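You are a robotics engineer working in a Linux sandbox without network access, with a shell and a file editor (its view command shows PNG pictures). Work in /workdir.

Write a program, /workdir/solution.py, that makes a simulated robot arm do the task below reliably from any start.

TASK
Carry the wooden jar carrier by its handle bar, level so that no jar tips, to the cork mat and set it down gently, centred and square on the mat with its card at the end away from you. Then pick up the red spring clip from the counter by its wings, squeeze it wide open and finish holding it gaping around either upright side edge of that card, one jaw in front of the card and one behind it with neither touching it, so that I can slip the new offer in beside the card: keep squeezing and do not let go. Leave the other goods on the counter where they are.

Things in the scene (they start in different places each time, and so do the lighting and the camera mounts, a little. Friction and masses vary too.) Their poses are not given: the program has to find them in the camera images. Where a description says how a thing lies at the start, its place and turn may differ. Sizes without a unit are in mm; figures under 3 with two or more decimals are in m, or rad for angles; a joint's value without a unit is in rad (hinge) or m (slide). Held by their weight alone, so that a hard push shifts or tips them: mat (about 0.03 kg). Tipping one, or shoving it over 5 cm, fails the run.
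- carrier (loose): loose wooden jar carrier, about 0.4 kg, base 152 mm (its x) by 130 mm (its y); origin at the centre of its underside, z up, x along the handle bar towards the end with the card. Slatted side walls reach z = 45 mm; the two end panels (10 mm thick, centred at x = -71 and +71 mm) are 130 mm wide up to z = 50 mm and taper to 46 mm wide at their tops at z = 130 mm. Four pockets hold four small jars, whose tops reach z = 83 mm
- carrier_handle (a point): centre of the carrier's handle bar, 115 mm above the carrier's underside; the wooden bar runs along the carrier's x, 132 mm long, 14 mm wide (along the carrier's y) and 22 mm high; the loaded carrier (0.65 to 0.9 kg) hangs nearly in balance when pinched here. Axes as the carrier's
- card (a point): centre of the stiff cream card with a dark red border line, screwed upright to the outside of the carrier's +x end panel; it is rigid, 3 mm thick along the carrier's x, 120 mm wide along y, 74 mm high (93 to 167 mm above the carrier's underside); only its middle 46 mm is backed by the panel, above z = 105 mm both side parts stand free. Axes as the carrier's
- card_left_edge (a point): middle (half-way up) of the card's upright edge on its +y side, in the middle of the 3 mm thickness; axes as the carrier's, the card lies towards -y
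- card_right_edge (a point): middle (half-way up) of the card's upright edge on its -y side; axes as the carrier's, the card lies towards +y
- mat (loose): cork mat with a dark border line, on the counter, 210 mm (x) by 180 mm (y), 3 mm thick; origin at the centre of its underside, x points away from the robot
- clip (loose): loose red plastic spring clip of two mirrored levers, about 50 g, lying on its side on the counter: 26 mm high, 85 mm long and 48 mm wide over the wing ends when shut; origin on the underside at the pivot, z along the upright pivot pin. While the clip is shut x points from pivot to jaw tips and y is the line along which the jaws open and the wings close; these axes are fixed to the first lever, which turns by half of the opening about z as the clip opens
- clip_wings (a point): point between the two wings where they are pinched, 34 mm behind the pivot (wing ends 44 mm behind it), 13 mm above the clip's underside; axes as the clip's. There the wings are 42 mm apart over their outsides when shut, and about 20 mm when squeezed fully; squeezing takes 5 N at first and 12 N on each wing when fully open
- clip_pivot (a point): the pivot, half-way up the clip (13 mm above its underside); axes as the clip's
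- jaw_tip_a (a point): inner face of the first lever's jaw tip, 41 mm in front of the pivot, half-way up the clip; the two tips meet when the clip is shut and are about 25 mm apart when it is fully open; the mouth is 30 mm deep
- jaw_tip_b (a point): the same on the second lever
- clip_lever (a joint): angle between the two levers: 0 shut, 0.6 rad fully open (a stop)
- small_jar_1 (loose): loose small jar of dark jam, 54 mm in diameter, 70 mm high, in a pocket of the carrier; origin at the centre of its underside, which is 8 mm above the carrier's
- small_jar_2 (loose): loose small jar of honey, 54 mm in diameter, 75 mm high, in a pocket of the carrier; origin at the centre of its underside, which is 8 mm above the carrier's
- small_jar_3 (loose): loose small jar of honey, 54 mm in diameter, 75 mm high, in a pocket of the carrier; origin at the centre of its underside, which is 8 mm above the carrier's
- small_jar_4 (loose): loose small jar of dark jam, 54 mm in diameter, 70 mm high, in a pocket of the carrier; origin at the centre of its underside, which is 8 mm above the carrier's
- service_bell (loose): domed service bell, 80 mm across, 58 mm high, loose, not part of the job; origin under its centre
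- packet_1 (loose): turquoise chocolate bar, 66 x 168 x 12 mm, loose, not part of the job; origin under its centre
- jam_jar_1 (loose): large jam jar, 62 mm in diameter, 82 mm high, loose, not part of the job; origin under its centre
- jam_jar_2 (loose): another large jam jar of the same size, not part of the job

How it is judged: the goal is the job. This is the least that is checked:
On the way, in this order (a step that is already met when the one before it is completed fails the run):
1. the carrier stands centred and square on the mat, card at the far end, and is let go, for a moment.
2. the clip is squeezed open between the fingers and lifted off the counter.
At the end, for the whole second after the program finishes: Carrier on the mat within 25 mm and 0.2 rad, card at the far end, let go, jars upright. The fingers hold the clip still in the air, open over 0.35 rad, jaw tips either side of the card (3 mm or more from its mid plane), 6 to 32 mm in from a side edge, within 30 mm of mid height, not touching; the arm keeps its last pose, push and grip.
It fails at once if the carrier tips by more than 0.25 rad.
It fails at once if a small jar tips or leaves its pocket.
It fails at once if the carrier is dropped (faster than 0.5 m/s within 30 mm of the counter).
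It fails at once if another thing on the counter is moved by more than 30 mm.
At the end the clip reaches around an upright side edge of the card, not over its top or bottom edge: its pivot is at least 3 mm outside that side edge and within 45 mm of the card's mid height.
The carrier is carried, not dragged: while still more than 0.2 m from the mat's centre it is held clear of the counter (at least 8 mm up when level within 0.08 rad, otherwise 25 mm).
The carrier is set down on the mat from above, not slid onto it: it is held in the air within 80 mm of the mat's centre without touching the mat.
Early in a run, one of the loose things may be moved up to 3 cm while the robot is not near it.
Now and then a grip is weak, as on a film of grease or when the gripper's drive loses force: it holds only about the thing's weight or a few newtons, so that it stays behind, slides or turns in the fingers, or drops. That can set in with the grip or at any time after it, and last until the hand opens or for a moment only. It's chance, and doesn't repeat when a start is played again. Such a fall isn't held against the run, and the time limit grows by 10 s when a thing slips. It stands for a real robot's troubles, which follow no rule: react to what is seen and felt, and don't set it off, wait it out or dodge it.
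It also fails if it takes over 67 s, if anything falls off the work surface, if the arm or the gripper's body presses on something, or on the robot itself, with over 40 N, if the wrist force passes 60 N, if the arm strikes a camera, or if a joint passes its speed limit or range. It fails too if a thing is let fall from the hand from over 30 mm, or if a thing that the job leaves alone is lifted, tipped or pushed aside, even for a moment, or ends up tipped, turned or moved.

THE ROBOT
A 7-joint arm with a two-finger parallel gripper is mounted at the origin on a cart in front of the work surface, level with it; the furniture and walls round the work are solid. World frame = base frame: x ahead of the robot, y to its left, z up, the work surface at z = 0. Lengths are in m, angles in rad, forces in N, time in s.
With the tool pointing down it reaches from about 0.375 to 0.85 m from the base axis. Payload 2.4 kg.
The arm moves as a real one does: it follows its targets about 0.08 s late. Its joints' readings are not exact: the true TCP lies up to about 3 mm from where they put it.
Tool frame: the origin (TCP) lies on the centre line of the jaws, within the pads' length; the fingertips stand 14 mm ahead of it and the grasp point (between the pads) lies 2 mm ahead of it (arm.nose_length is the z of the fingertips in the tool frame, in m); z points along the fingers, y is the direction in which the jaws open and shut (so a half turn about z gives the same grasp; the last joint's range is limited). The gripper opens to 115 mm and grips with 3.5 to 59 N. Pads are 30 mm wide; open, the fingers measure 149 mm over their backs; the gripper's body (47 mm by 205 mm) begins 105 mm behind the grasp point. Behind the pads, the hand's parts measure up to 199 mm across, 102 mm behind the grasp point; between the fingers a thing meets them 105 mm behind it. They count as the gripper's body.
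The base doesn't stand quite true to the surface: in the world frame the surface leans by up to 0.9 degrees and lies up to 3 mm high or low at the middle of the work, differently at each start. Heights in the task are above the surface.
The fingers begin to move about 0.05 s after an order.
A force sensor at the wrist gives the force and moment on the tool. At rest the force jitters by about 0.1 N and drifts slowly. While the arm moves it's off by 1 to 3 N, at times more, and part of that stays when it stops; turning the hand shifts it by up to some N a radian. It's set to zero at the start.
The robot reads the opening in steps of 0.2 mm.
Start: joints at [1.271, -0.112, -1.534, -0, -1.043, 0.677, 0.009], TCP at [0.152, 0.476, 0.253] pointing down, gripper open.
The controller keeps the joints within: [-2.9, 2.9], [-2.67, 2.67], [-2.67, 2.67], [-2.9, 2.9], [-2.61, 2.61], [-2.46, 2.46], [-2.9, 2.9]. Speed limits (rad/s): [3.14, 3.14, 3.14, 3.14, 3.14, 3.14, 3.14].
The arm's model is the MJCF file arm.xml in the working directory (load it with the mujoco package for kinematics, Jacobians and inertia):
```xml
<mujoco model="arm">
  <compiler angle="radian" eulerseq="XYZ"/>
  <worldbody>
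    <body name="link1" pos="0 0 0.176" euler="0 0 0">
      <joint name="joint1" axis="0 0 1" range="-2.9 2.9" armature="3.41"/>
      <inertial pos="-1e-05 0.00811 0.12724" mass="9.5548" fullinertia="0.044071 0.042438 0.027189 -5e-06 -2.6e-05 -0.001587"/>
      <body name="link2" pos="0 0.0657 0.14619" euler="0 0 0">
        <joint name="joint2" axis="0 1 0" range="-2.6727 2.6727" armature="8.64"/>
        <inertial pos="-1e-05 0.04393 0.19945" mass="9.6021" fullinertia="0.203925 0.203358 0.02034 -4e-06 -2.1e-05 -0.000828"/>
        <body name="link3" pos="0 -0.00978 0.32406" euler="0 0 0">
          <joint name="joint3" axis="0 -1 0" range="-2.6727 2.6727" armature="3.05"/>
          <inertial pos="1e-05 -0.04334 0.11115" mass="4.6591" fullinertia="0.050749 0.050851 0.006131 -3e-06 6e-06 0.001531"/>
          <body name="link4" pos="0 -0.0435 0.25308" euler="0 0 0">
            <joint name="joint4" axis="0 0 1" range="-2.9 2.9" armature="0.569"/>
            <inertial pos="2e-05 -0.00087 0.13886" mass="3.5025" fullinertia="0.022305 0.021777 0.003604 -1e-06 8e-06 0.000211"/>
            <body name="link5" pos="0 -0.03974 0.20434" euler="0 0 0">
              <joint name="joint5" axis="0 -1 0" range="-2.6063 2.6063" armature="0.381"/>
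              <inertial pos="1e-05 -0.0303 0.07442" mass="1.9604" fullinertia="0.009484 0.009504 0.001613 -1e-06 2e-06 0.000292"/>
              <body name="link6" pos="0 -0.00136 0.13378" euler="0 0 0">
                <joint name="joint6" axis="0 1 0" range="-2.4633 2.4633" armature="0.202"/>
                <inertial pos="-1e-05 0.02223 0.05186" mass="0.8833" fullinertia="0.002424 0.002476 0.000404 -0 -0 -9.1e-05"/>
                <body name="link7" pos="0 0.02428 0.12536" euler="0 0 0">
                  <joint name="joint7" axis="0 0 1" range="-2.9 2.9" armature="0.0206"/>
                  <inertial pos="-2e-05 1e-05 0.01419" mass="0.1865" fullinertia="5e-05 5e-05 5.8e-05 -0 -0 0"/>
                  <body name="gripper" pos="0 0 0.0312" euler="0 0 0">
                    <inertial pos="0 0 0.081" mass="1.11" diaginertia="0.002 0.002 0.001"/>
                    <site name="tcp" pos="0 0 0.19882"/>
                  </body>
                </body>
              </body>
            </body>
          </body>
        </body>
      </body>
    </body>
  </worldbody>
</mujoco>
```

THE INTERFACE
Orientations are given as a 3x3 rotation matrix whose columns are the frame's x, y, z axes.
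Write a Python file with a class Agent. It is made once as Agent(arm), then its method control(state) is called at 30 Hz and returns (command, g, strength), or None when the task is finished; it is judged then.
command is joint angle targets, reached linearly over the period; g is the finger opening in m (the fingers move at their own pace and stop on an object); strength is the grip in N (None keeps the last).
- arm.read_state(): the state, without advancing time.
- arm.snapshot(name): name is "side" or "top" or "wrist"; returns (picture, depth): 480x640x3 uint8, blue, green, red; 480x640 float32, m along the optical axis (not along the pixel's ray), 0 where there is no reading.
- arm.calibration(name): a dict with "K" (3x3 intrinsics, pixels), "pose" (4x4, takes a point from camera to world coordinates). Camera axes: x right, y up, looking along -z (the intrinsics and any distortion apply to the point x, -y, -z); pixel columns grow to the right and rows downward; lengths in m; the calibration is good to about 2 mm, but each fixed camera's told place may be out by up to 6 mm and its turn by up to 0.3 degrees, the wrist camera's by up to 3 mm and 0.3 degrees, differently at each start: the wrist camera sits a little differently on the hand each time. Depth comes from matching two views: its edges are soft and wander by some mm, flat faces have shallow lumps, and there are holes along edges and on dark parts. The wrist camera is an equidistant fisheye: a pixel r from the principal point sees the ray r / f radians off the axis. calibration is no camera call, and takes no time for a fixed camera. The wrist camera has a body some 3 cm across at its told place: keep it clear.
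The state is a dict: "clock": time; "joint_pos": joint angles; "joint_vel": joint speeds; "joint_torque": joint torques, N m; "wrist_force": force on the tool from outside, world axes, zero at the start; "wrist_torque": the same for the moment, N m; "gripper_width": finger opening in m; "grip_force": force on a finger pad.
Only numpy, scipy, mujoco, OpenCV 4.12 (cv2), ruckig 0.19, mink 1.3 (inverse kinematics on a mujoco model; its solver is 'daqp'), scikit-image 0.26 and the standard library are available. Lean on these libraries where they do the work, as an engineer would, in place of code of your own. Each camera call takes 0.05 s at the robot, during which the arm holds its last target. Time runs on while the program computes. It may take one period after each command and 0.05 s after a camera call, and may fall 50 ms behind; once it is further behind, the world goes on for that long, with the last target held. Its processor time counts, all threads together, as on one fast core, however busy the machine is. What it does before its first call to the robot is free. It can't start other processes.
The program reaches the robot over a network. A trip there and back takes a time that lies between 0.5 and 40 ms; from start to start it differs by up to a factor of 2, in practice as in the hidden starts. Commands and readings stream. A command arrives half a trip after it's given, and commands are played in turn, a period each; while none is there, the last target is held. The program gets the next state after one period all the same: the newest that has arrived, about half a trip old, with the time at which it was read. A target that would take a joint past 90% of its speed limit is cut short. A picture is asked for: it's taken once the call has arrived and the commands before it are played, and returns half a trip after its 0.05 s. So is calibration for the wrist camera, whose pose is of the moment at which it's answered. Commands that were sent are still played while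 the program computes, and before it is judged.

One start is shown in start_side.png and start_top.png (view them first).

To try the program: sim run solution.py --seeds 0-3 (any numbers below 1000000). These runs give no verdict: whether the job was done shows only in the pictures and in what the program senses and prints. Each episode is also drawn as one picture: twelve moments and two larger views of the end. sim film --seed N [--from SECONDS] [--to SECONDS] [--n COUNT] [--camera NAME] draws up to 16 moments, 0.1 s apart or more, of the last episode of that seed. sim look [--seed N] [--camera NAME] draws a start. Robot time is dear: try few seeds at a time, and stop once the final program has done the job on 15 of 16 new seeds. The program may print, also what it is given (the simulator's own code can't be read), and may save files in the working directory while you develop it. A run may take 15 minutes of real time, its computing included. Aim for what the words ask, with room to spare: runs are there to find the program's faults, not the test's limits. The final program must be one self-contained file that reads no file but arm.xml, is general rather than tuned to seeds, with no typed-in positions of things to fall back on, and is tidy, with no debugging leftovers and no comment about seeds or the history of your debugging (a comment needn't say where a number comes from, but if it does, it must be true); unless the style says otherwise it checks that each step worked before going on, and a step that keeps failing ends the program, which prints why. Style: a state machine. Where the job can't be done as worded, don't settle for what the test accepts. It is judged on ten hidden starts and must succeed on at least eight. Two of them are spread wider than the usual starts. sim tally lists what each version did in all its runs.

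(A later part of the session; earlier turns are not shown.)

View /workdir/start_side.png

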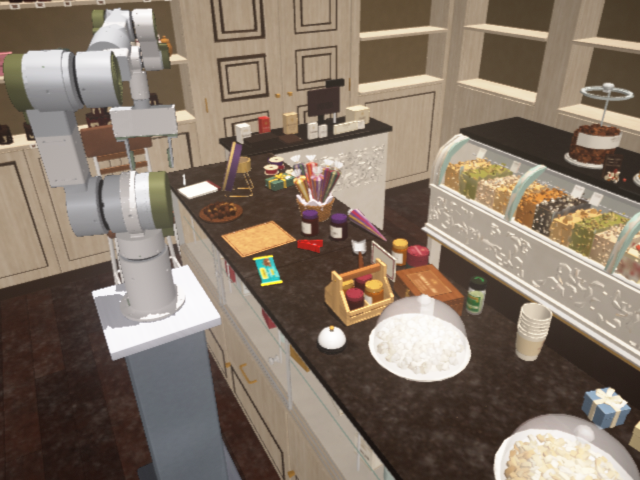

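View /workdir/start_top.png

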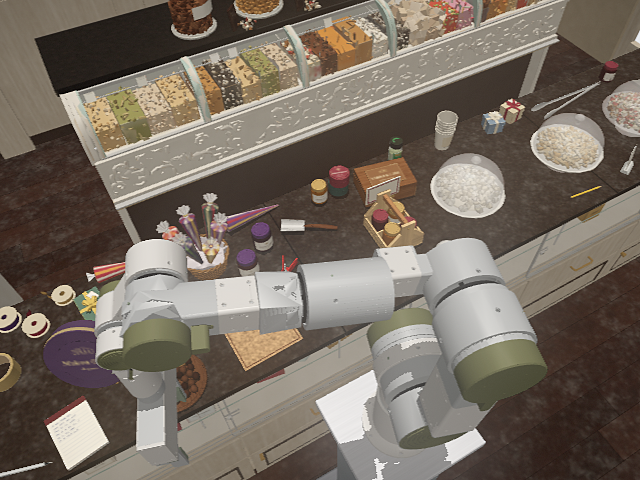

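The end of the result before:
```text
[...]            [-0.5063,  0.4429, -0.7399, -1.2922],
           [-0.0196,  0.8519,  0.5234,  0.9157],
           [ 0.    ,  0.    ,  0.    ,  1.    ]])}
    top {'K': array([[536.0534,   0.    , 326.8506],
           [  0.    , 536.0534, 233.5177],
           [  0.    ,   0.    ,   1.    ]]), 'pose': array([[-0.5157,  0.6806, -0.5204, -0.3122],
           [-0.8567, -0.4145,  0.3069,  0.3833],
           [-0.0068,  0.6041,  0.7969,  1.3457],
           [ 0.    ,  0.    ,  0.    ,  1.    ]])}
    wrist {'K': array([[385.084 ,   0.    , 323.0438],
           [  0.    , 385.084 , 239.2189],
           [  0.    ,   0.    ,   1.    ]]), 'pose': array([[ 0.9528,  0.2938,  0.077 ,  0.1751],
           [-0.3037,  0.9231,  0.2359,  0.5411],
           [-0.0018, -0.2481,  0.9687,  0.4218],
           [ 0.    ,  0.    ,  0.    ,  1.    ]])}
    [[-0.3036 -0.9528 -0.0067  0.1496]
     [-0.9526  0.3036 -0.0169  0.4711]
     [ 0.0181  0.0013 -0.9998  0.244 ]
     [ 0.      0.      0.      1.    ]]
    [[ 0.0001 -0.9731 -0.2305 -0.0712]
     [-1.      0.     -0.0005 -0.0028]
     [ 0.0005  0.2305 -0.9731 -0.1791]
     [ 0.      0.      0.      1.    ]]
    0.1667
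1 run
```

```bash
cd /workdir; cat > dev/u.py <<'E'
import numpy as np, cv2, pickle
np.set_printoptions(precision=4,suppress=True,linewidth=160)
def rays(K,fish):
    u,v=np.meshgrid(np.arange(640),np.arange(480))
    x=(u-K[0,2])/K[0,0];y=(v-K[1,2])/K[1,1]
    if fish:
        r=np.hypot(x,y)+1e-9;s=np.tan(r)/r;x=x*s;y=y*s
    return np.stack([x,-y,-np.ones_like(x)],-1)
def cloud(dep,c,fish):
    return (rays(c['K'],fish)*dep[...,None])@c['pose'][:3,:3].T+c['pose'][:3,3]
def ortho(P,img,ok,x0=0.2,x1=1.0,y0=-.6,y1=.6,res=.002,zmax=.3):
    H=int((x1-x0)/res);W=int((y1-y0)/res)
    p=P[ok];c=img[ok];i=((x1-p[:,0])/res).astype(int);j=((y1-p[:,1])/res).astype(int)
    m=(i>=0)&(i<H)&(j>=0)&(j<W)&(p[:,2]<zmax)&(p[:,2]>-.03);o=np.argsort(p[m,2])
    C=np.zeros((H,W,3),np.uint8);Z=np.full((H,W),-.03)
    C[i[m][o],j[m][o]]=c[m][o];Z[i[m][o],j[m][o]]=p[m,2][o]
    return C,Z
def cm(Z,a,b): return cv2.applyColorMap(np.clip((Z-a)/(b-a)*255,0,255).astype(np.uint8),cv2.COLORMAP_TURBO)
E
cat > dev/v0.py <<'E'
from u import *
o=pickle.load(open('p0.pkl','rb'));rows=[]
for n in('side','top','wrist'):
    (im,d),c=o[n];P=cloud(d,c,n=='wrist');z=cm(P[...,2],-.02,.2);z[d==0]=0
    C,Z=ortho(P,im,d>0,res=.0025)
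    rows.append(np.hstack([im,z,cv2.resize(C,(720,480),interpolation=0)]))
cv2.imwrite('../t.png',np.vstack(rows))
E
cd dev; python v0.py
```

View /workdir/t.png

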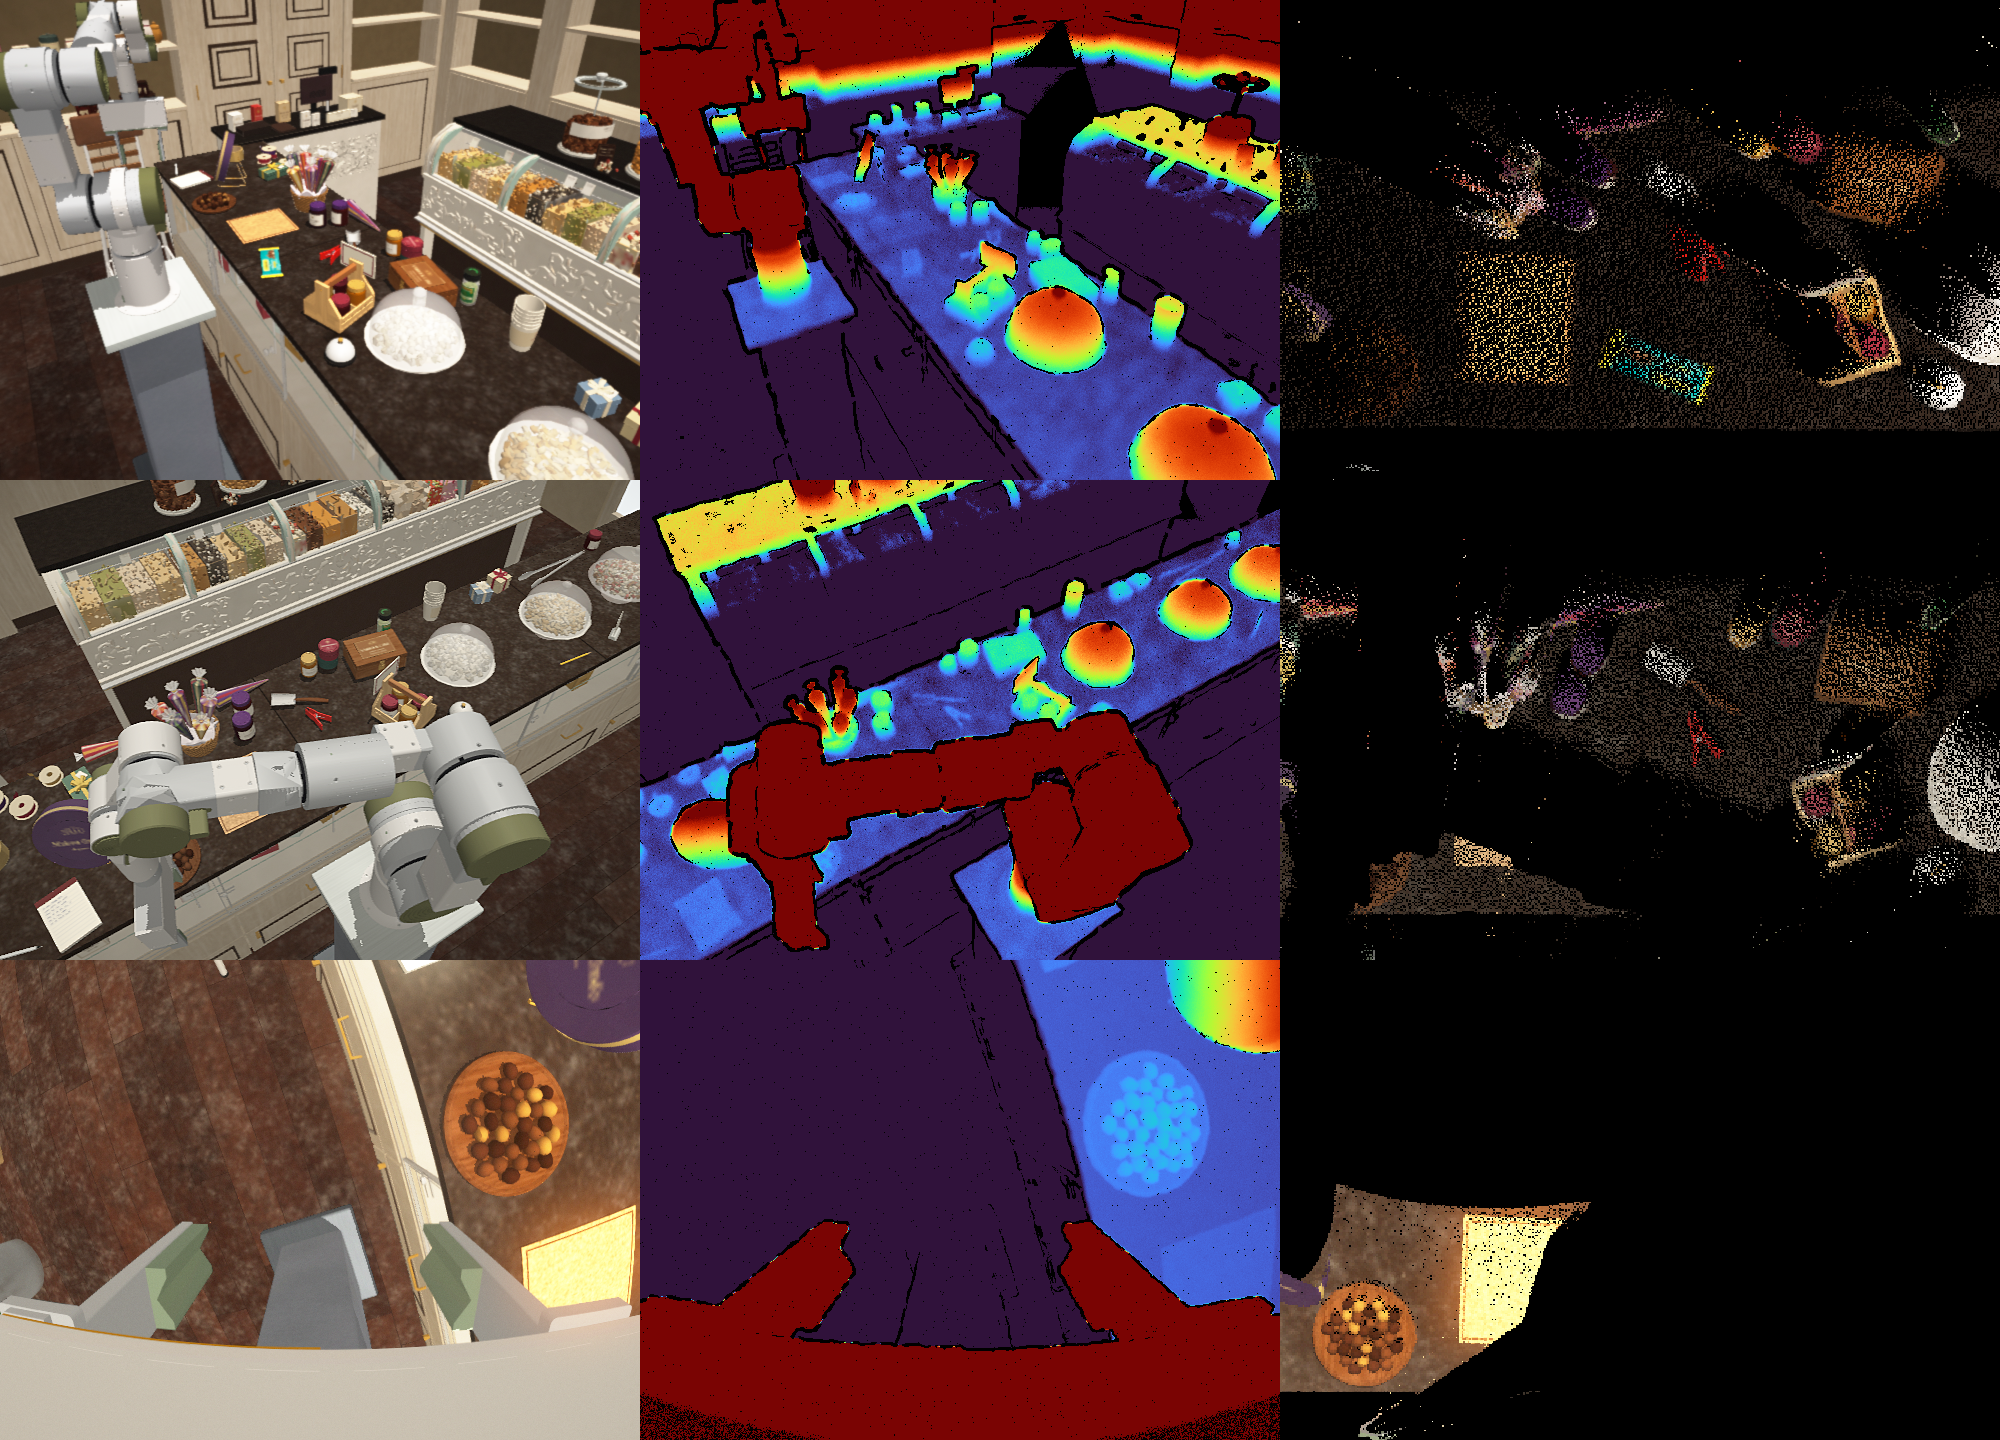

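```bash
cd /workdir; cat > dev/p1.py <<'E'
import numpy as np, pickle, mujoco, mink, time, os, glob
from ruckig import Ruckig, InputParameter, Trajectory
from scipy.spatial.transform import Rotation as Rot
np.set_printoptions(precision=4,suppress=True,linewidth=160)
DT=1/30
def down(yaw): # yaw: direction of the camera side
    return Rot.from_euler('z',yaw).as_matrix()@np.diag([-1.,1,-1])
class Agent:
    def __init__(s,arm):
        s.m=mujoco.MjModel.from_xml_path('arm.xml');s.d=mujoco.MjData(s.m)
        s.cfg=mink.Configuration(s.m)
        s.task=mink.FrameTask('tcp','site',1.,.5)
        s.post=mink.PostureTask(s.m,1e-2)
        s.arm=arm;s.gen=s.run();s.log=[];s.shots=[]
    def fk(s,q):
        s.d.qpos[:]=q;mujoco.mj_kinematics(s.m,s.d)
        T=np.eye(4);T[:3,:3]=s.d.site_xmat[0].reshape(3,3);T[:3,3]=s.d.site_xpos[0];return T
    def ik(s,p,q):
        s.cfg.update(q);s.task.set_target(mink.SE3.from_rotation_and_translation(mink.SO3.from_matrix(down(p[3])),p[:3]))
        for i in range(3):
            v=mink.solve_ik(s.cfg,[s.task],1.,'daqp',1e-6);s.cfg.integrate_inplace(v,1.)
        return s.cfg.q.copy()
    def move(s,p):
        i=InputParameter(4);i.current_position=list(s.p);i.target_position=list(p)
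        i.max_velocity=[.4,.4,.4,1.5];i.max_acceleration=[1,1,1,4];i.max_jerk=[6,6,6,25]
        tr=Trajectory(4);Ruckig(4).calculate(i,tr)
        for t in np.arange(DT,tr.duration+DT,DT):
            s.p=np.array(tr.at_time(min(t,tr.duration))[0]);s.q=s.ik(s.p,s.q);yield
    def shot(s):
        c=s.arm.calibration('wrist');im=s.arm.snapshot('wrist');st=s.arm.read_state()
        T=s.fk(st['joint_pos']);print(st['clock'],s.p,T[:3,3],st['joint_pos']-s.q,s.q);print((np.linalg.inv(T)@c['pose'])[:3].ravel(),st['wrist_force'])
        s.shots.append((im,c,st,T))
    def run(s):
        s.q=s.st['joint_pos'].copy();T=s.fk(s.q);s.p=np.r_[T[:3,3],np.arctan2(-T[1,0],-T[0,0])]
        yield from s.move([.25,.42,.36,1.0])
        for p in ([.48,.22,.36,0],[.5,0,.36,0],[.48,-.22,.36,0],[.48,-.22,.22,0],[.5,0,.22,0]):
            yield from s.move(p)
            for k in range(12): yield
            s.shot()
        n=len(glob.glob('dev/s_*.pkl'))
        pickle.dump((s.shots,s.log),open(f'dev/s_{n}.pkl','wb'))
    def control(s,st):
        s.st=st
        try: next(s.gen)
        except StopIteration: return None
        s.log.append((st['clock'],s.p,s.fk(st['joint_pos'])[:3,3],st['wrist_force']))
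        return s.q,.115,20
E
sim run dev/p1.py --seeds 1; sim run dev/p1.py --seeds 8 | head -4;  sim run dev/p1.py --seeds 10 | head -4
cat > dev/v1.py <<'E'
from u import *
import sys
rows=[]
for k in range(3):
    sh,log=pickle.load(open(f's_{k}.pkl','rb'))
    rows.append(np.hstack([s[0][0] for s in (sh[0],sh[1],sh[2])]))
cv2.imwrite('../t.png',np.vstack(rows))
E
cd dev; python v1.py
```

View /workdir/t.png

```text
seed 1: ran (10.09 s)
  peaks (forces smoothed over 0.04 s; joint_speed as a share of its limit): {'wrist_N': 3.33, 'joint_speed': 0.28}
  printed:
    2.6 [0.48 0.22 0.36 0.  ] [0.4799 0.2194 0.3597] [-0.0004  0.0001 -0.0005 -0.0006 -0.0005 -0.      0.    ] [ 0.4381 -0.0153 -1.2404 -0.     -1.0425  0.8741  0.4381]
    [-0.0001 -0.973  -0.2307 -0.0711 -1.      0.0001 -0.0004 -0.0028  0.0004  0.2307 -0.973  -0.1791] [-1.0476 -0.1123 -0.6415]
    4.1917 [ 0.5  -0.    0.36  0.  ] [ 0.4996 -0.0002  0.36  ] [ 0.0001 -0.0003 -0.0002 -0.0006 -0.0002  0.0006  0.    ] [ 0.0088 -0.0906 -1.3066 -0.     -1.0771  0.8484  0.0088]
    [-0.     -0.9731 -0.2303 -0.0711 -1.      0.0002 -0.0005 -0.0028  0.0006  0.2303 -0.9731 -0.1793] [-1.1325 -0.1322 -0.4862]
    5.7917 [ 0.48 -0.22  0.36  0.  ] [ 0.48 -0.22  0.36] [ 0.     -0.0001 -0.0001  0.0001 -0.0002 -0.0003 -0.0001] [-0.4214 -0.0153 -1.2403 -0.     -1.0425  0.8741 -0.4214]
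    [-0.0001 -0.9732 -0.2302 -0.0712 -1.      0.0002 -0.0005 -0.0027  0.0006  0.2302 -0.9732 -0.1793] [-1.1593 -0.2539 -0.4345]
    7.1917 [ 0.48 -0.22  0.22  0.  ] [ 0.4804 -0.22    0.2204] [ 0.0001 -0.0002  0.0005  0.0003  0.0004  0.0002 -0.0001] [-0.4214 -0.0289 -1.5221 -0.     -0.995   0.6535 -0.4214]
    [ 0.0001 -0.9732 -0.23   -0.0712 -1.     -0.0001 -0.0004 -0.0029  0.0004  0.23   -0.9732 -0.1795] [-1.1562 -0.0338 -0.3662]
    8.7917 [0.5  0.   0.22 0.  ] [ 0.5    -0.0001  0.22  ] [-0.0005 -0.0003 -0.0003  0.0003 -0.0002 -0.0006 -0.    ] [ 0.0088 -0.1065 -1.5916  0.     -1.0277  0.6288  0.0088]
    [ 0.0003 -0.9732 -0.2302 -0.0711 -1.     -0.0002 -0.0004 -0.003   0.0004  0.2302 -0.9732 -0.1793] [-1.0281  0.1294 -0.3468]
seed 1 drawn, picture: /workdir/pics/film_2_1.png
1 run
seed 8: ran (10.05 s)
  peaks (forces smoothed over 0.04 s; joint_speed as a share of its limit): {'wrist_N': 3.31, 'joint_speed': 0.28}
  printed:
    2.5917 [ 0.48  0.22  0.36 -0.  ] [0.4799 0.2195 0.3596] [-0.0003  0.0001 -0.0005 -0.0006 -0.0004 -0.0001  0.    ] [ 0.4381 -0.0153 -1.2403 -0.     -1.0425  0.8741  0.4381]
seed 10: ran (10.1 s)
  peaks (forces smoothed over 0.04 s; joint_speed as a share of its limit): {'wrist_N': 3.33, 'joint_speed': 0.28}
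  printed:
    2.6 [0.48 0.22 0.36 0.  ] [0.4799 0.2195 0.3597] [-0.0004  0.0001 -0.0005 -0.0006 -0.0005 -0.      0.    ] [ 0.4381 -0.0153 -1.2404 -0.     -1.0425  0.8741  0.4381]
```

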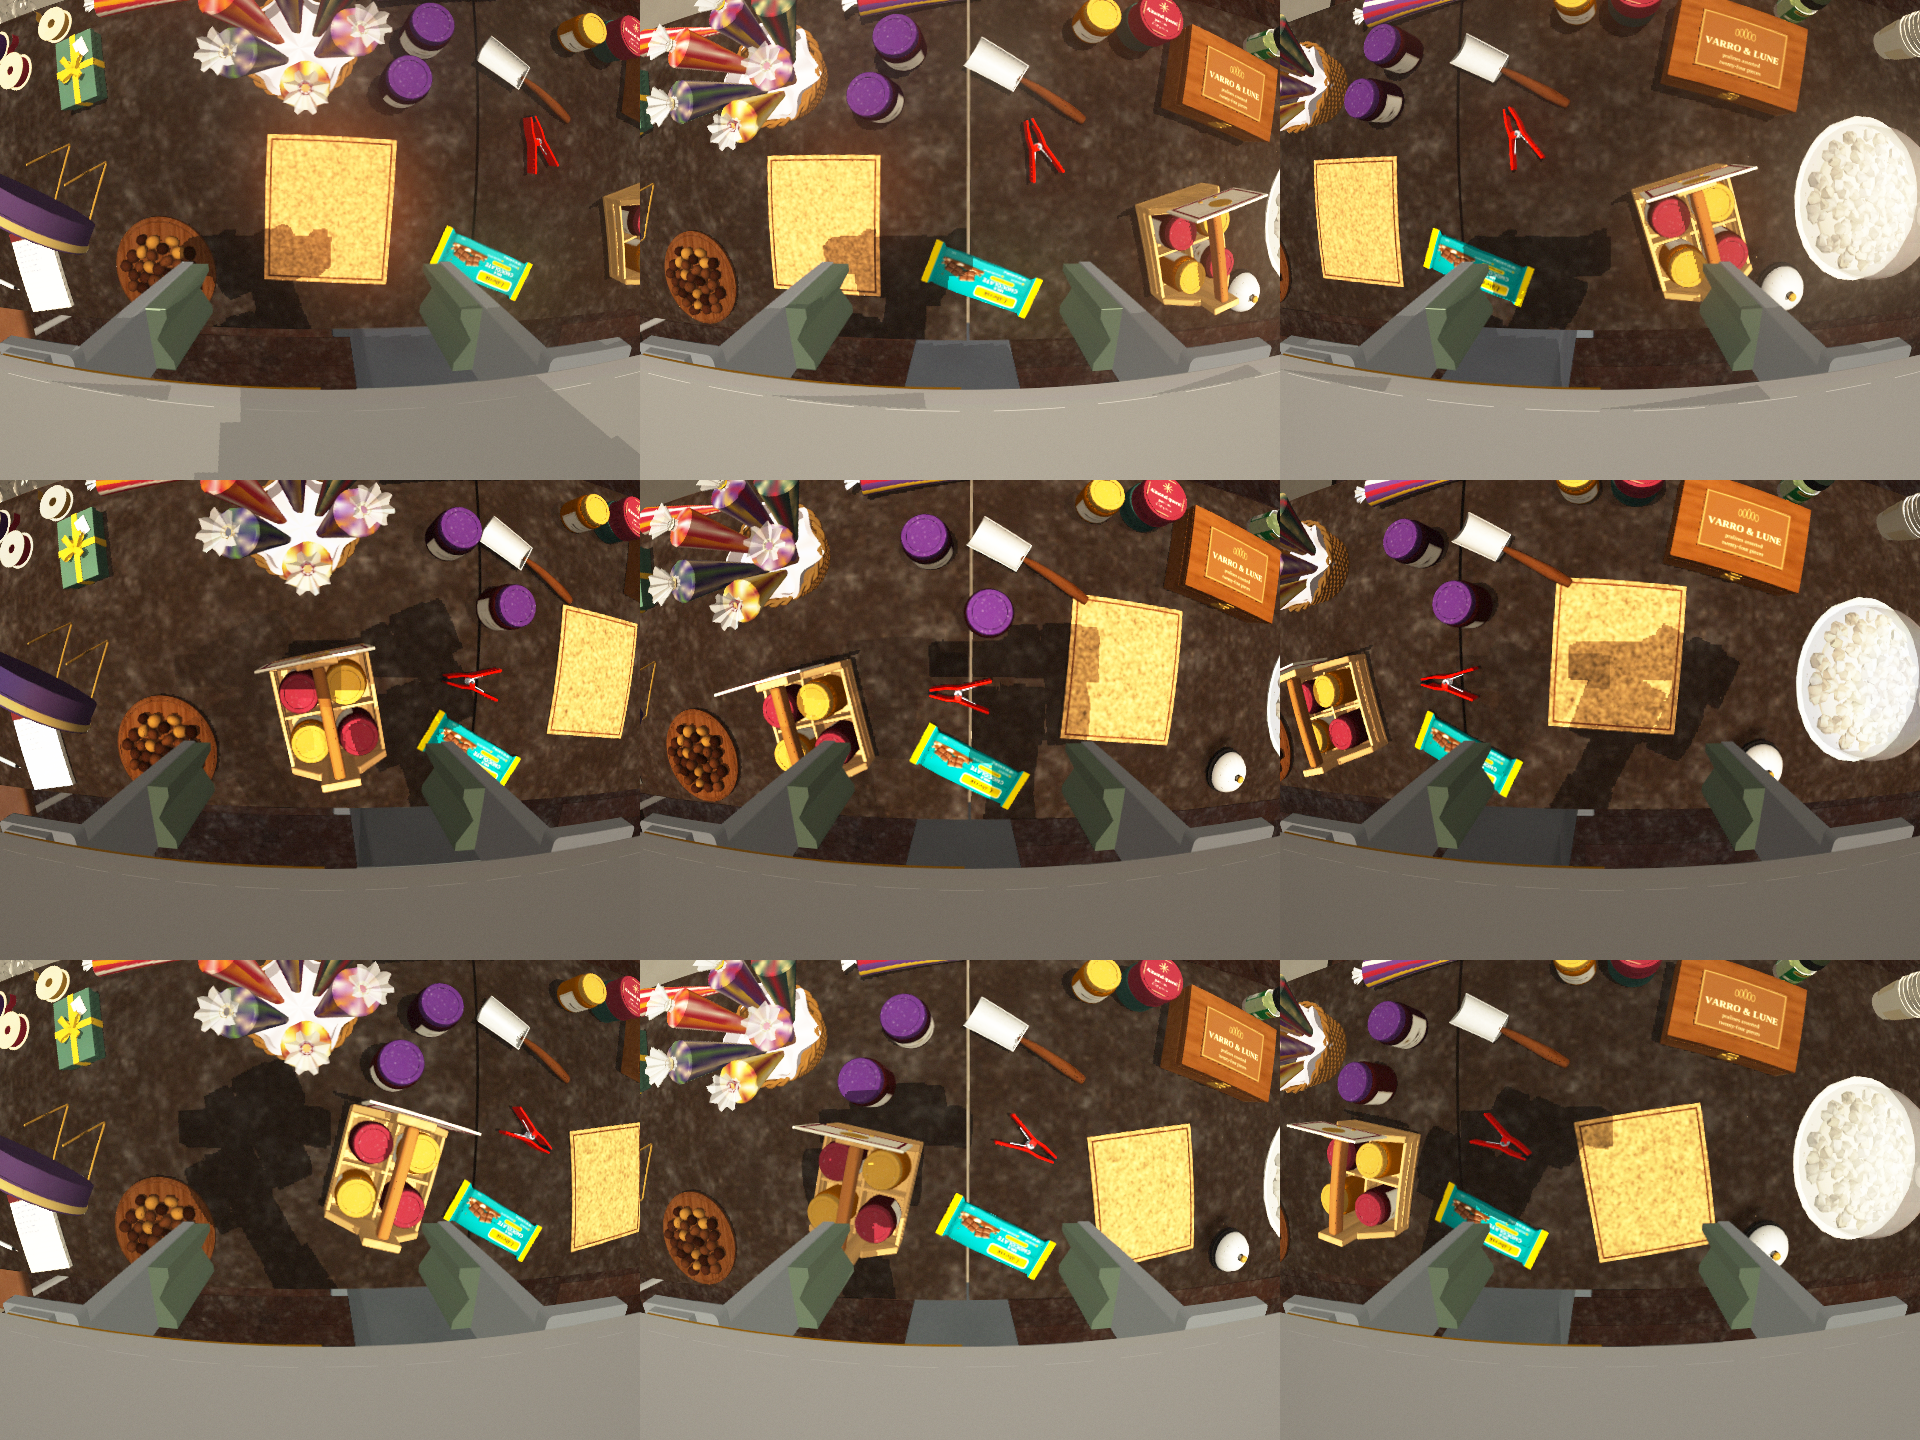

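```bash
cd /workdir/dev; cat > v2.py <<'E'
from u import *
sh,log=pickle.load(open('s_0.pkl','rb'))
(im,d),c,st,T=sh[4]
P=cloud(d,c,True);Pt=(P-T[:3,3])@T[:3,:3]
a=cv2.resize(im[240:390,100:250],(600,600),interpolation=cv2.INTER_CUBIC)
g=(im[...,1].astype(int)-im[...,2]>4)&(im[...,1].astype(int)-im[...,0]>10)&(d>0)&(d<.21)
p=Pt[g];v=np.zeros((600,1200,3),np.uint8)
for x,y,z in p:
    cv2.circle(v,(int(600+y*7000),int(150+x*7000)),1,cm(np.array([[z]]),-.04,.02)[0,0].tolist(),-1)
    cv2.circle(v,(int(600+y*7000),int(480+z*4000)),1,cm(np.array([[x]]),-.02,.02)[0,0].tolist(),-1)
print(p.min(0),p.max(0))
r1=np.hstack([a,v])
z=cm(P[...,2],-.01,.04);z[d==0]=0
r2=[cv2.resize(x[30:180,340:490],(600,600),interpolation=cv2.INTER_CUBIC) for x in (im,z)]
(im,d),c,st,T=sh[3]
P=cloud(d,c,True);z=cm(P[...,2],.06,.18);z[d==0]=0
cv2.imwrite('../t.png',np.vstack([r1,np.hstack(r2+[np.zeros((600,600,3),np.uint8)]),np.hstack([cv2.resize(x[60:360,250:640],(900,692)) for x in (im,z)])]))
for l in log[80:115:2]:print(l)
E
python v2.py
```

View /workdir/t.png

```text
[-0.0139 -0.0839 -0.0516] [0.0439 0.0888 0.0182]
(2.7333, array([0.4822, 0.2154, 0.36  , 0.    ]), array([0.4802, 0.2196, 0.3601]), array([-1.1862, -0.1797, -0.5565]))
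(2.8, array([0.4835, 0.2076, 0.36  , 0.    ]), array([0.4806, 0.2194, 0.3604]), array([-1.701 ,  1.3569, -0.103 ]))
(2.8667, array([0.4848, 0.1954, 0.36  , 0.    ]), array([0.4825, 0.2151, 0.3605]), array([-1.5244,  1.3661, -0.3619]))
(2.9333, array([0.4862, 0.1787, 0.36  , 0.    ]), array([0.4855, 0.2067, 0.3603]), array([-0.5491,  1.7452, -0.1313]))
(3.0, array([0.4875, 0.1577, 0.36  , 0.    ]), array([0.4866, 0.1928, 0.3605]), array([-1.8527,  0.7559, -0.6243]))
(3.0667, array([0.4888, 0.1333, 0.36  , 0.    ]), array([0.4882, 0.1749, 0.3609]), array([-1.3845,  1.1877, -0.6683]))
(3.1333, array([0.4901, 0.1073, 0.36  , 0.    ]), array([0.4896, 0.1527, 0.3612]), array([-1.6477,  0.8565,  0.0178]))
(3.2, array([0.4915, 0.0815, 0.36  , 0.    ]), array([0.491 , 0.1275, 0.3617]), array([-0.1008,  0.3226, -1.4521]))
(3.2667, array([0.4928, 0.0576, 0.36  , 0.    ]), array([0.4923, 0.1011, 0.3621]), array([-0.8568,  0.1342, -1.025 ]))
(3.3333, array([0.4941, 0.0375, 0.36  , 0.    ]), array([0.4937, 0.0753, 0.3624]), array([-1.5969, -0.7106, -1.1812]))
(3.4, array([0.4954, 0.0217, 0.36  , 0.    ]), array([0.4949, 0.0519, 0.3624]), array([-0.7355, -1.6715, -0.3756]))
(3.4667, array([0.4968, 0.0104, 0.36  , 0.    ]), array([0.4962, 0.0325, 0.3624]), array([-1.0922, -1.252 , -0.2337]))
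(3.5333, array([0.4981, 0.0036, 0.36  , 0.    ]), array([0.497 , 0.0175, 0.3621]), array([-2.0342, -1.3678, -0.7753]))
(3.6, array([0.4994, 0.0006, 0.36  , 0.    ]), array([0.4972, 0.0072, 0.3623]), array([-1.0167, -1.4535, -0.9588]))
(3.6667, array([0.5 , 0.  , 0.36, 0.  ]), array([0.4975, 0.0015, 0.3618]), array([-1.5736, -1.1218, -0.4177]))
(3.7333, array([ 0.5 , -0.  ,  0.36,  0.  ]), array([ 0.4982, -0.0003,  0.3603]), array([-0.5819, -0.4198, -0.7689]))
(3.8, array([ 0.5 , -0.  ,  0.36,  0.  ]), array([ 0.4983, -0.0002,  0.3595]), array([-0.9515,  0.0313, -0.8711]))
(3.8667, array([ 0.5 , -0.  ,  0.36,  0.  ]), array([ 0.4985, -0.0001,  0.3597]), array([-1.0289,  0.1709, -0.7006]))
```

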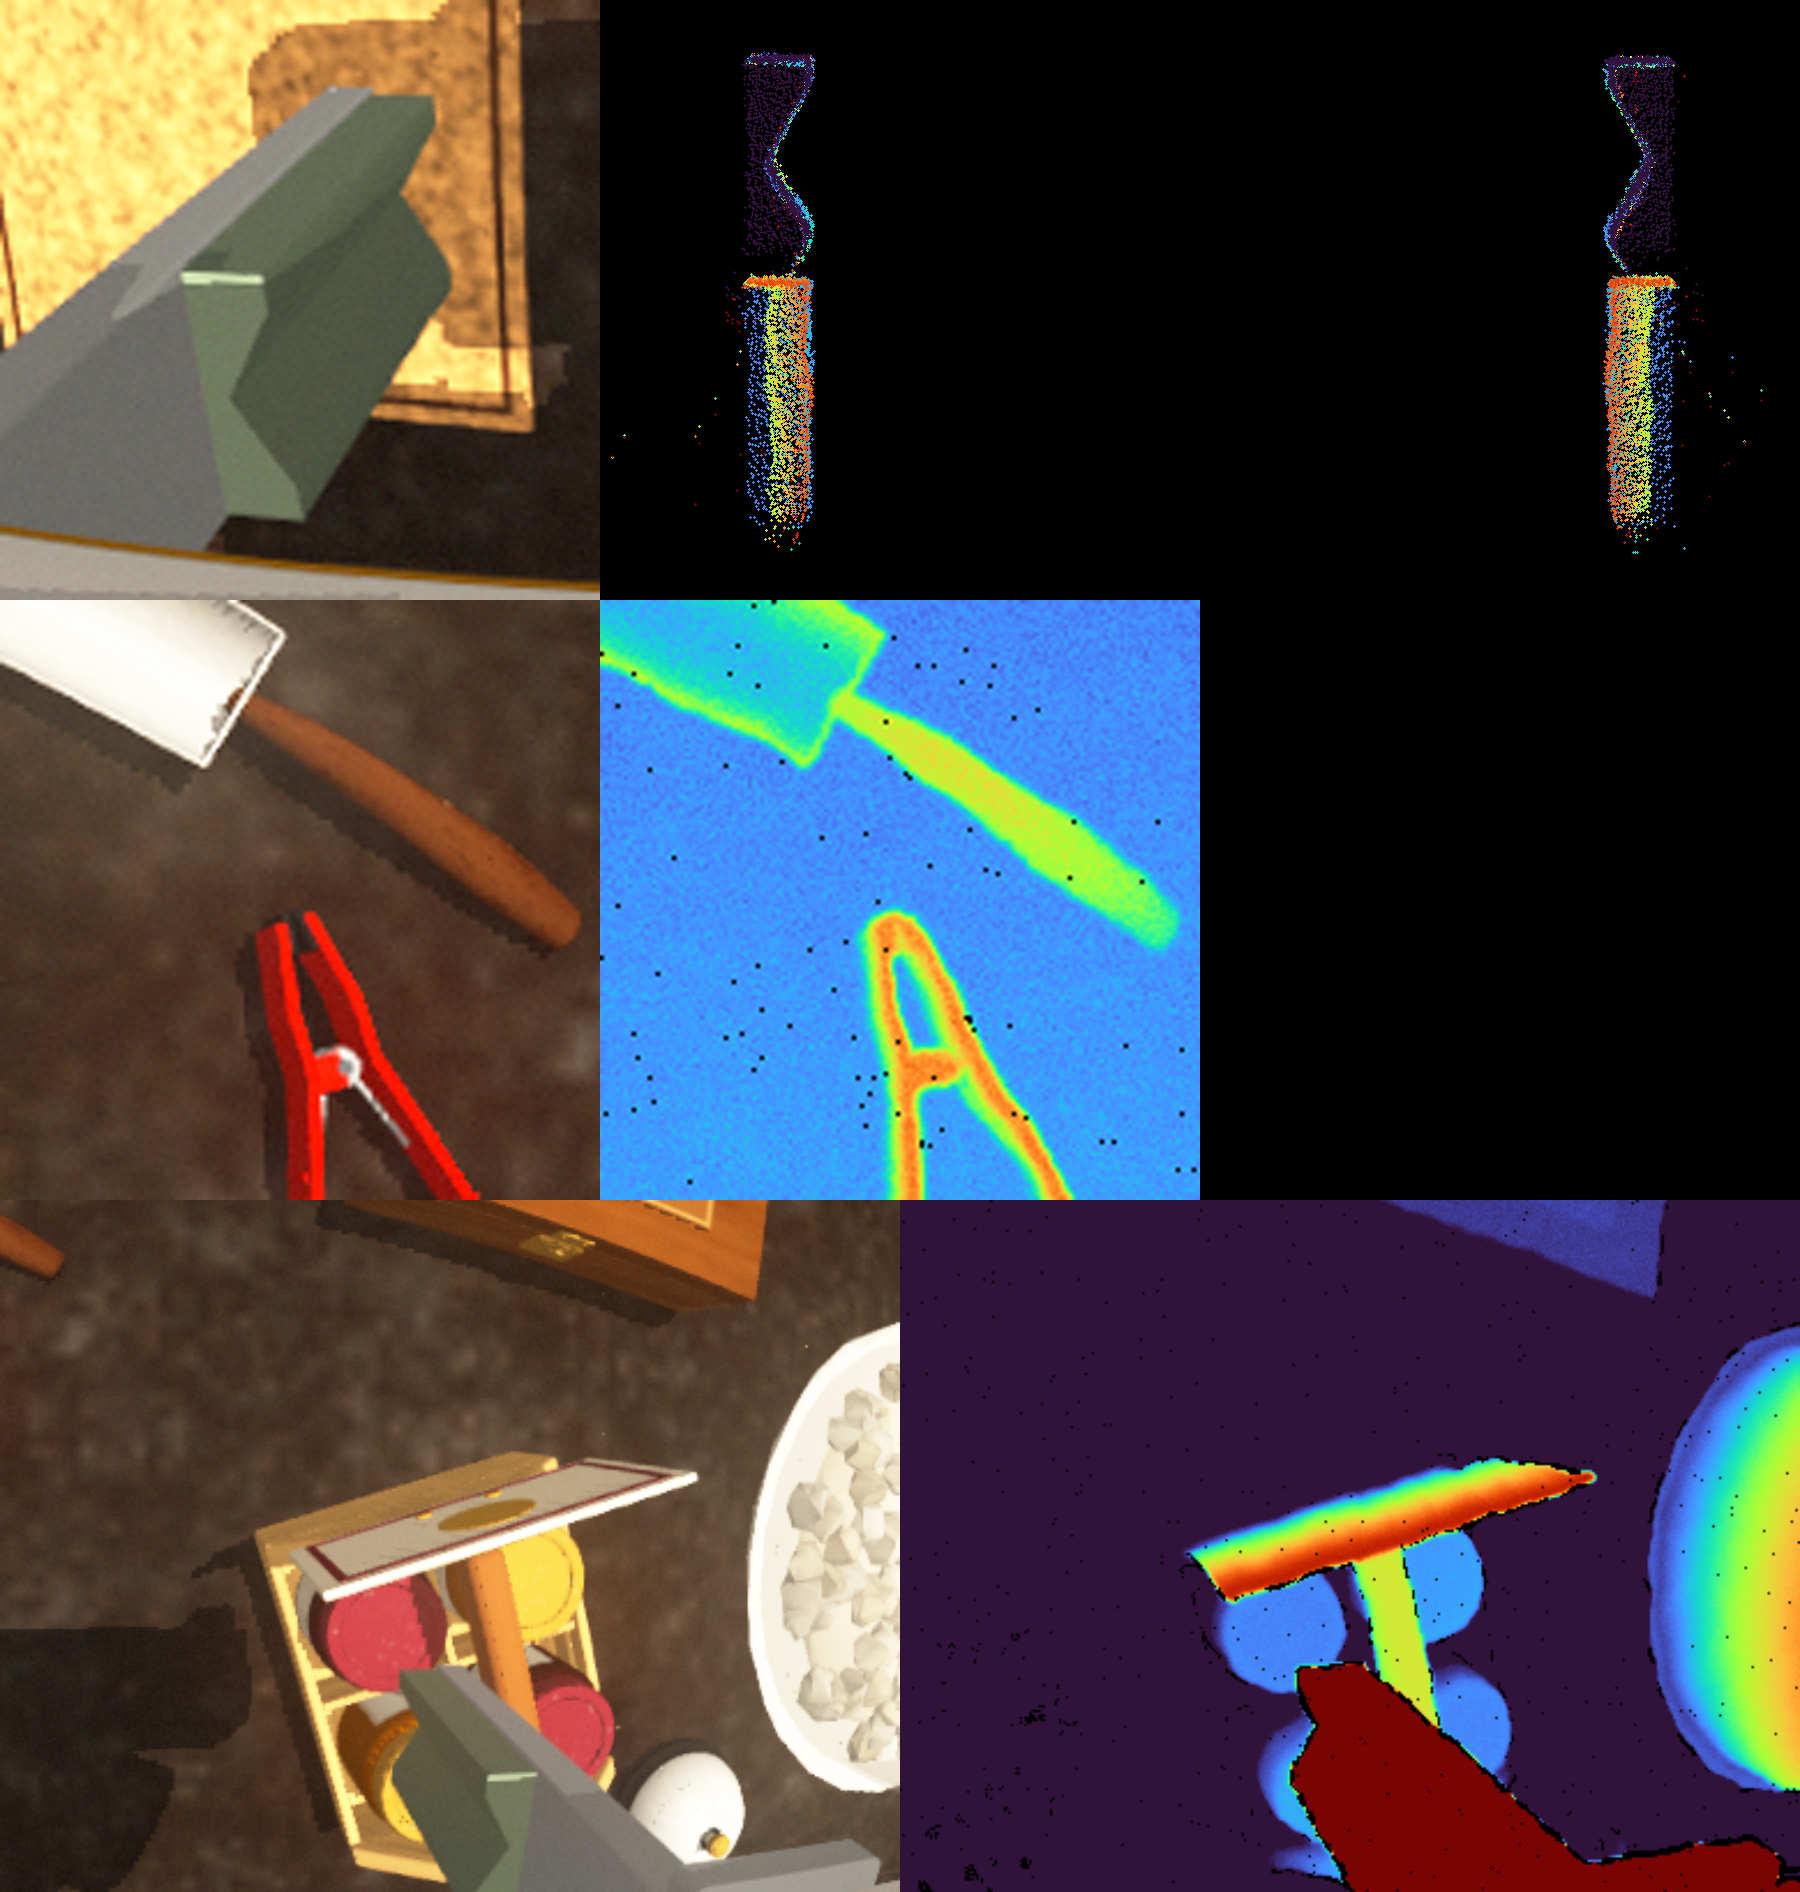

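```bash
cd /workdir/dev; cat > v3.py <<'E'
from u import *
tiles=[];t2=[]
for k in range(3):
    sh,log=pickle.load(open(f's_{k}.pkl','rb'))
    (im,d),c,st,T=sh[4]
    P=cloud(d,c,True);f=im.astype(float)
    ok=(d>.25)&(abs(P[...,2])<.015);p=P[ok][::20]
    for th in(.01,.004,.002):
        if th<.01:p=p[abs(p[:,2]-np.c_[p[:,:2],np.ones(len(p))]@w)<th]
        w=np.linalg.lstsq(np.c_[p[:,:2],np.ones(len(p))],p[:,2],rcond=None)[0]
    h=P[...,2]-P[...,:2]@w[:2]-w[2];print(w,np.std(p[:,2]-np.c_[p[:,:2],np.ones(len(p))]@w))
    red=(f[...,2]>3*f[...,1])&(f[...,2]>60)&(h>.005)&(h<.03)&(d>0)
    n,l,s,_=cv2.connectedComponentsWithStats(cv2.dilate(red.astype(np.uint8),np.ones((5,5))));red&=l==1+s[1:,4].argmax()
    print(np.percentile(im[red],[5,50,95],axis=0),np.percentile(h[red],[5,25,50,75,95]))
    q=P[red][:,:2];m=q.mean(0);U=np.linalg.svd(q-m,full_matrices=False)[2];print(m)
    v=np.zeros((600,640,3),np.uint8)
    near=(d>0)&(h>.019)&(h<.03)&(np.linalg.norm(P[...,:2]-m,axis=-1)<.06)
    for g in range(-50,51,10):cv2.line(v,(320+g*6,0),(320+g*6,600),(90,90,90));cv2.line(v,(0,300+g*6),(640,300+g*6),(90,90,90))
    for a,cc in zip((P[near|red][:,:2]-m)@U.T,im[near|red]):cv2.circle(v,(int(320+a[0]*6000),int(300+a[1]*6000)),2,cc.tolist(),-1)
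    tiles.append(v)
    (im,d),c,st,T=sh[2 if k==0 else 0]
    P=cloud(d,c,True);P[...,2]-=P[...,:2]@w[:2]+w[2]
    C,Z=ortho(P,im,(d>.25),x0=.3,x1=.9,y0=-.32+(-.2 if k==0 else .2),y1=.32+(-.2 if k==0 else .2),res=.002)
    t2.append(cv2.resize(cm(Z,-.02,.3),(640,600),interpolation=0))
cv2.imwrite('../t.png',np.vstack([np.hstack(tiles),np.hstack(t2)]))
E
python v3.py
```

View /workdir/t.png

```text
[-0.0113 -0.0006  0.0065] 0.0008058652181902232
[[  0.    16.   134.75]
 [ 12.    23.   152.  ]
 [ 24.    38.25 255.  ]] [0.0073 0.0142 0.0213 0.0256 0.0273]
[ 0.5728 -0.1037]
[-0.0032 -0.0059  0.0025] 0.0007736654690552737
[[  0.    1.  107.1]
 [  4.   11.  142. ]
 [ 24.   38.9 254. ]] [0.0069 0.0145 0.0214 0.0254 0.0272]
[0.4831 0.0019]
[-0.0089  0.0053  0.0057] 0.0008620581072095949
[[  0.    11.   120.45]
 [ 11.    24.   238.5 ]
 [ 38.    54.   255.  ]] [0.0086 0.0162 0.0225 0.0254 0.0269]
[ 0.5128 -0.0797]
```

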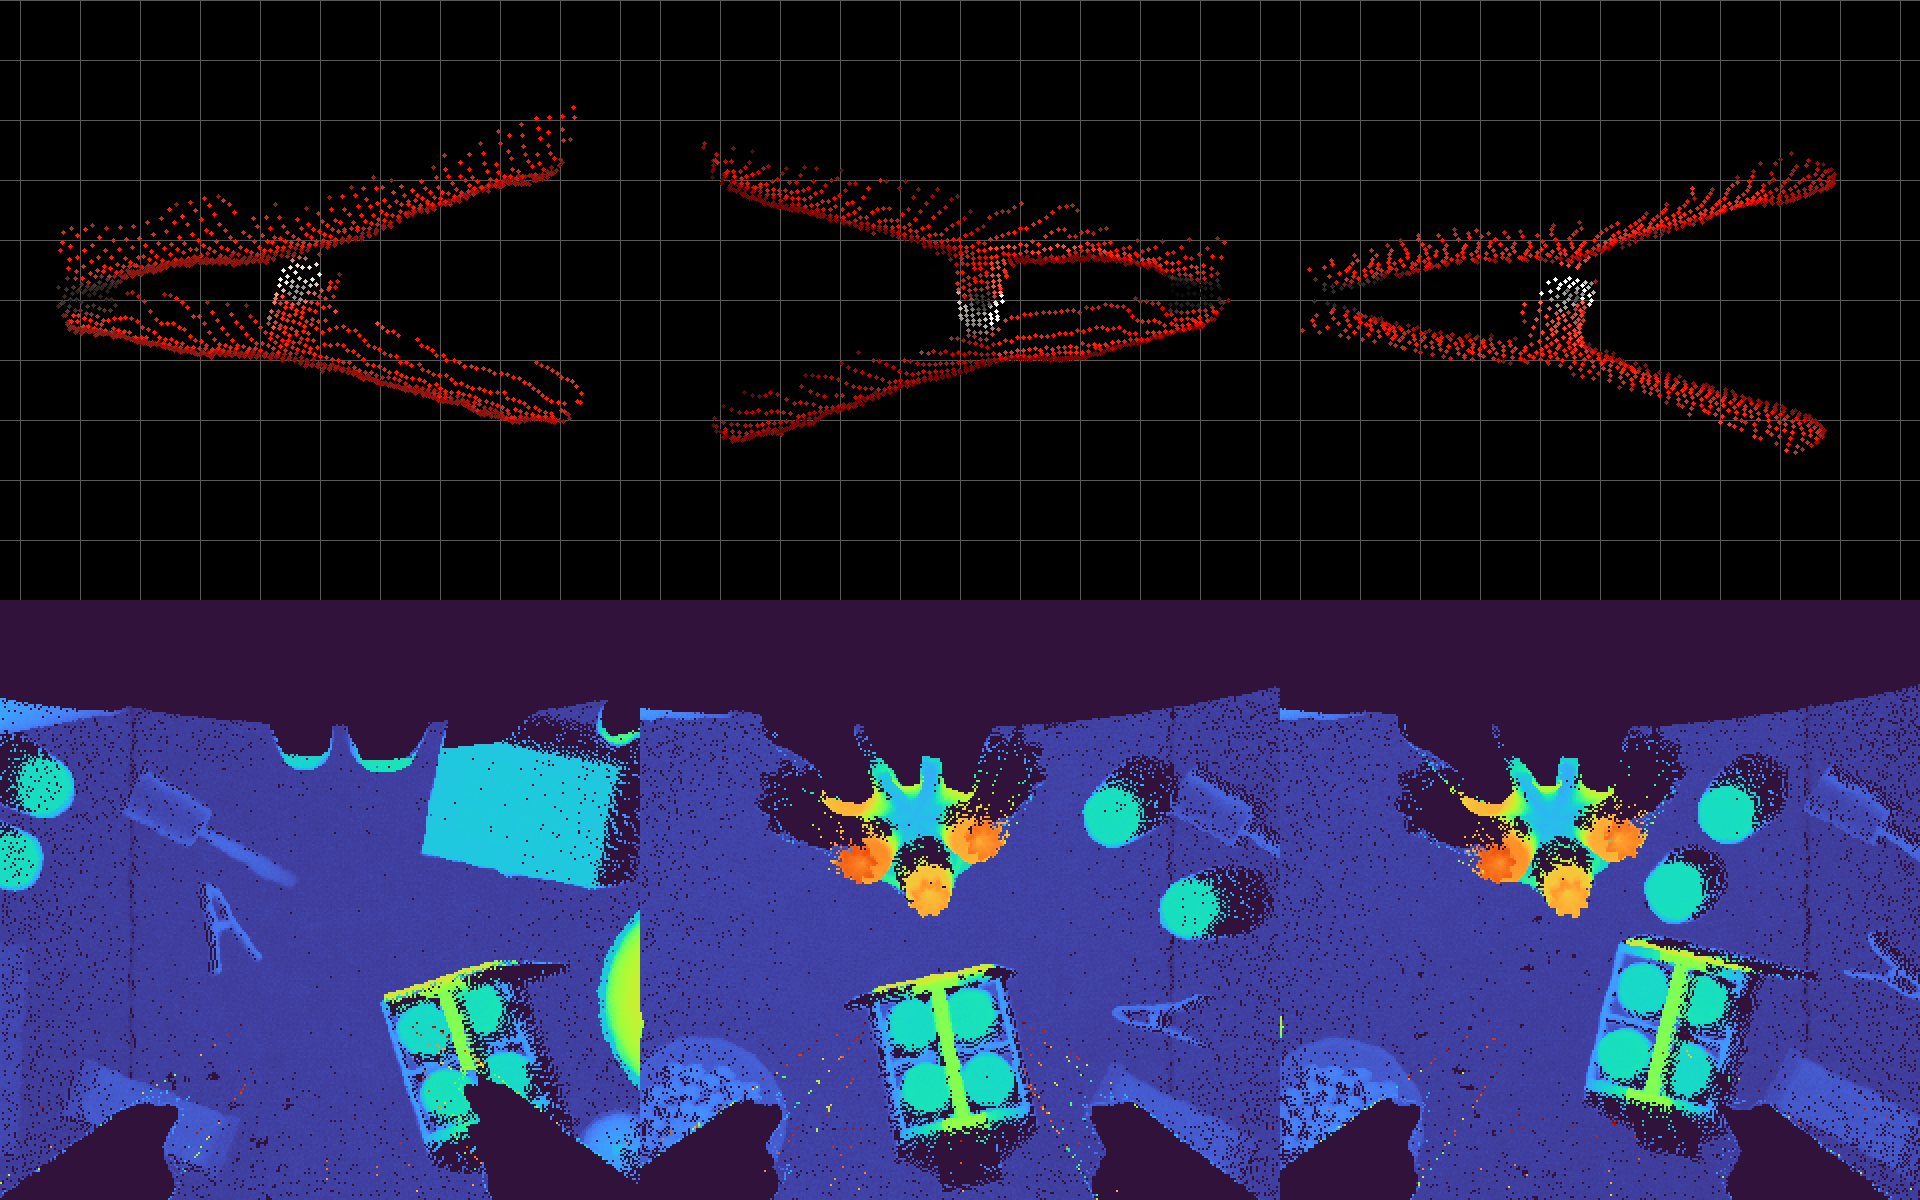

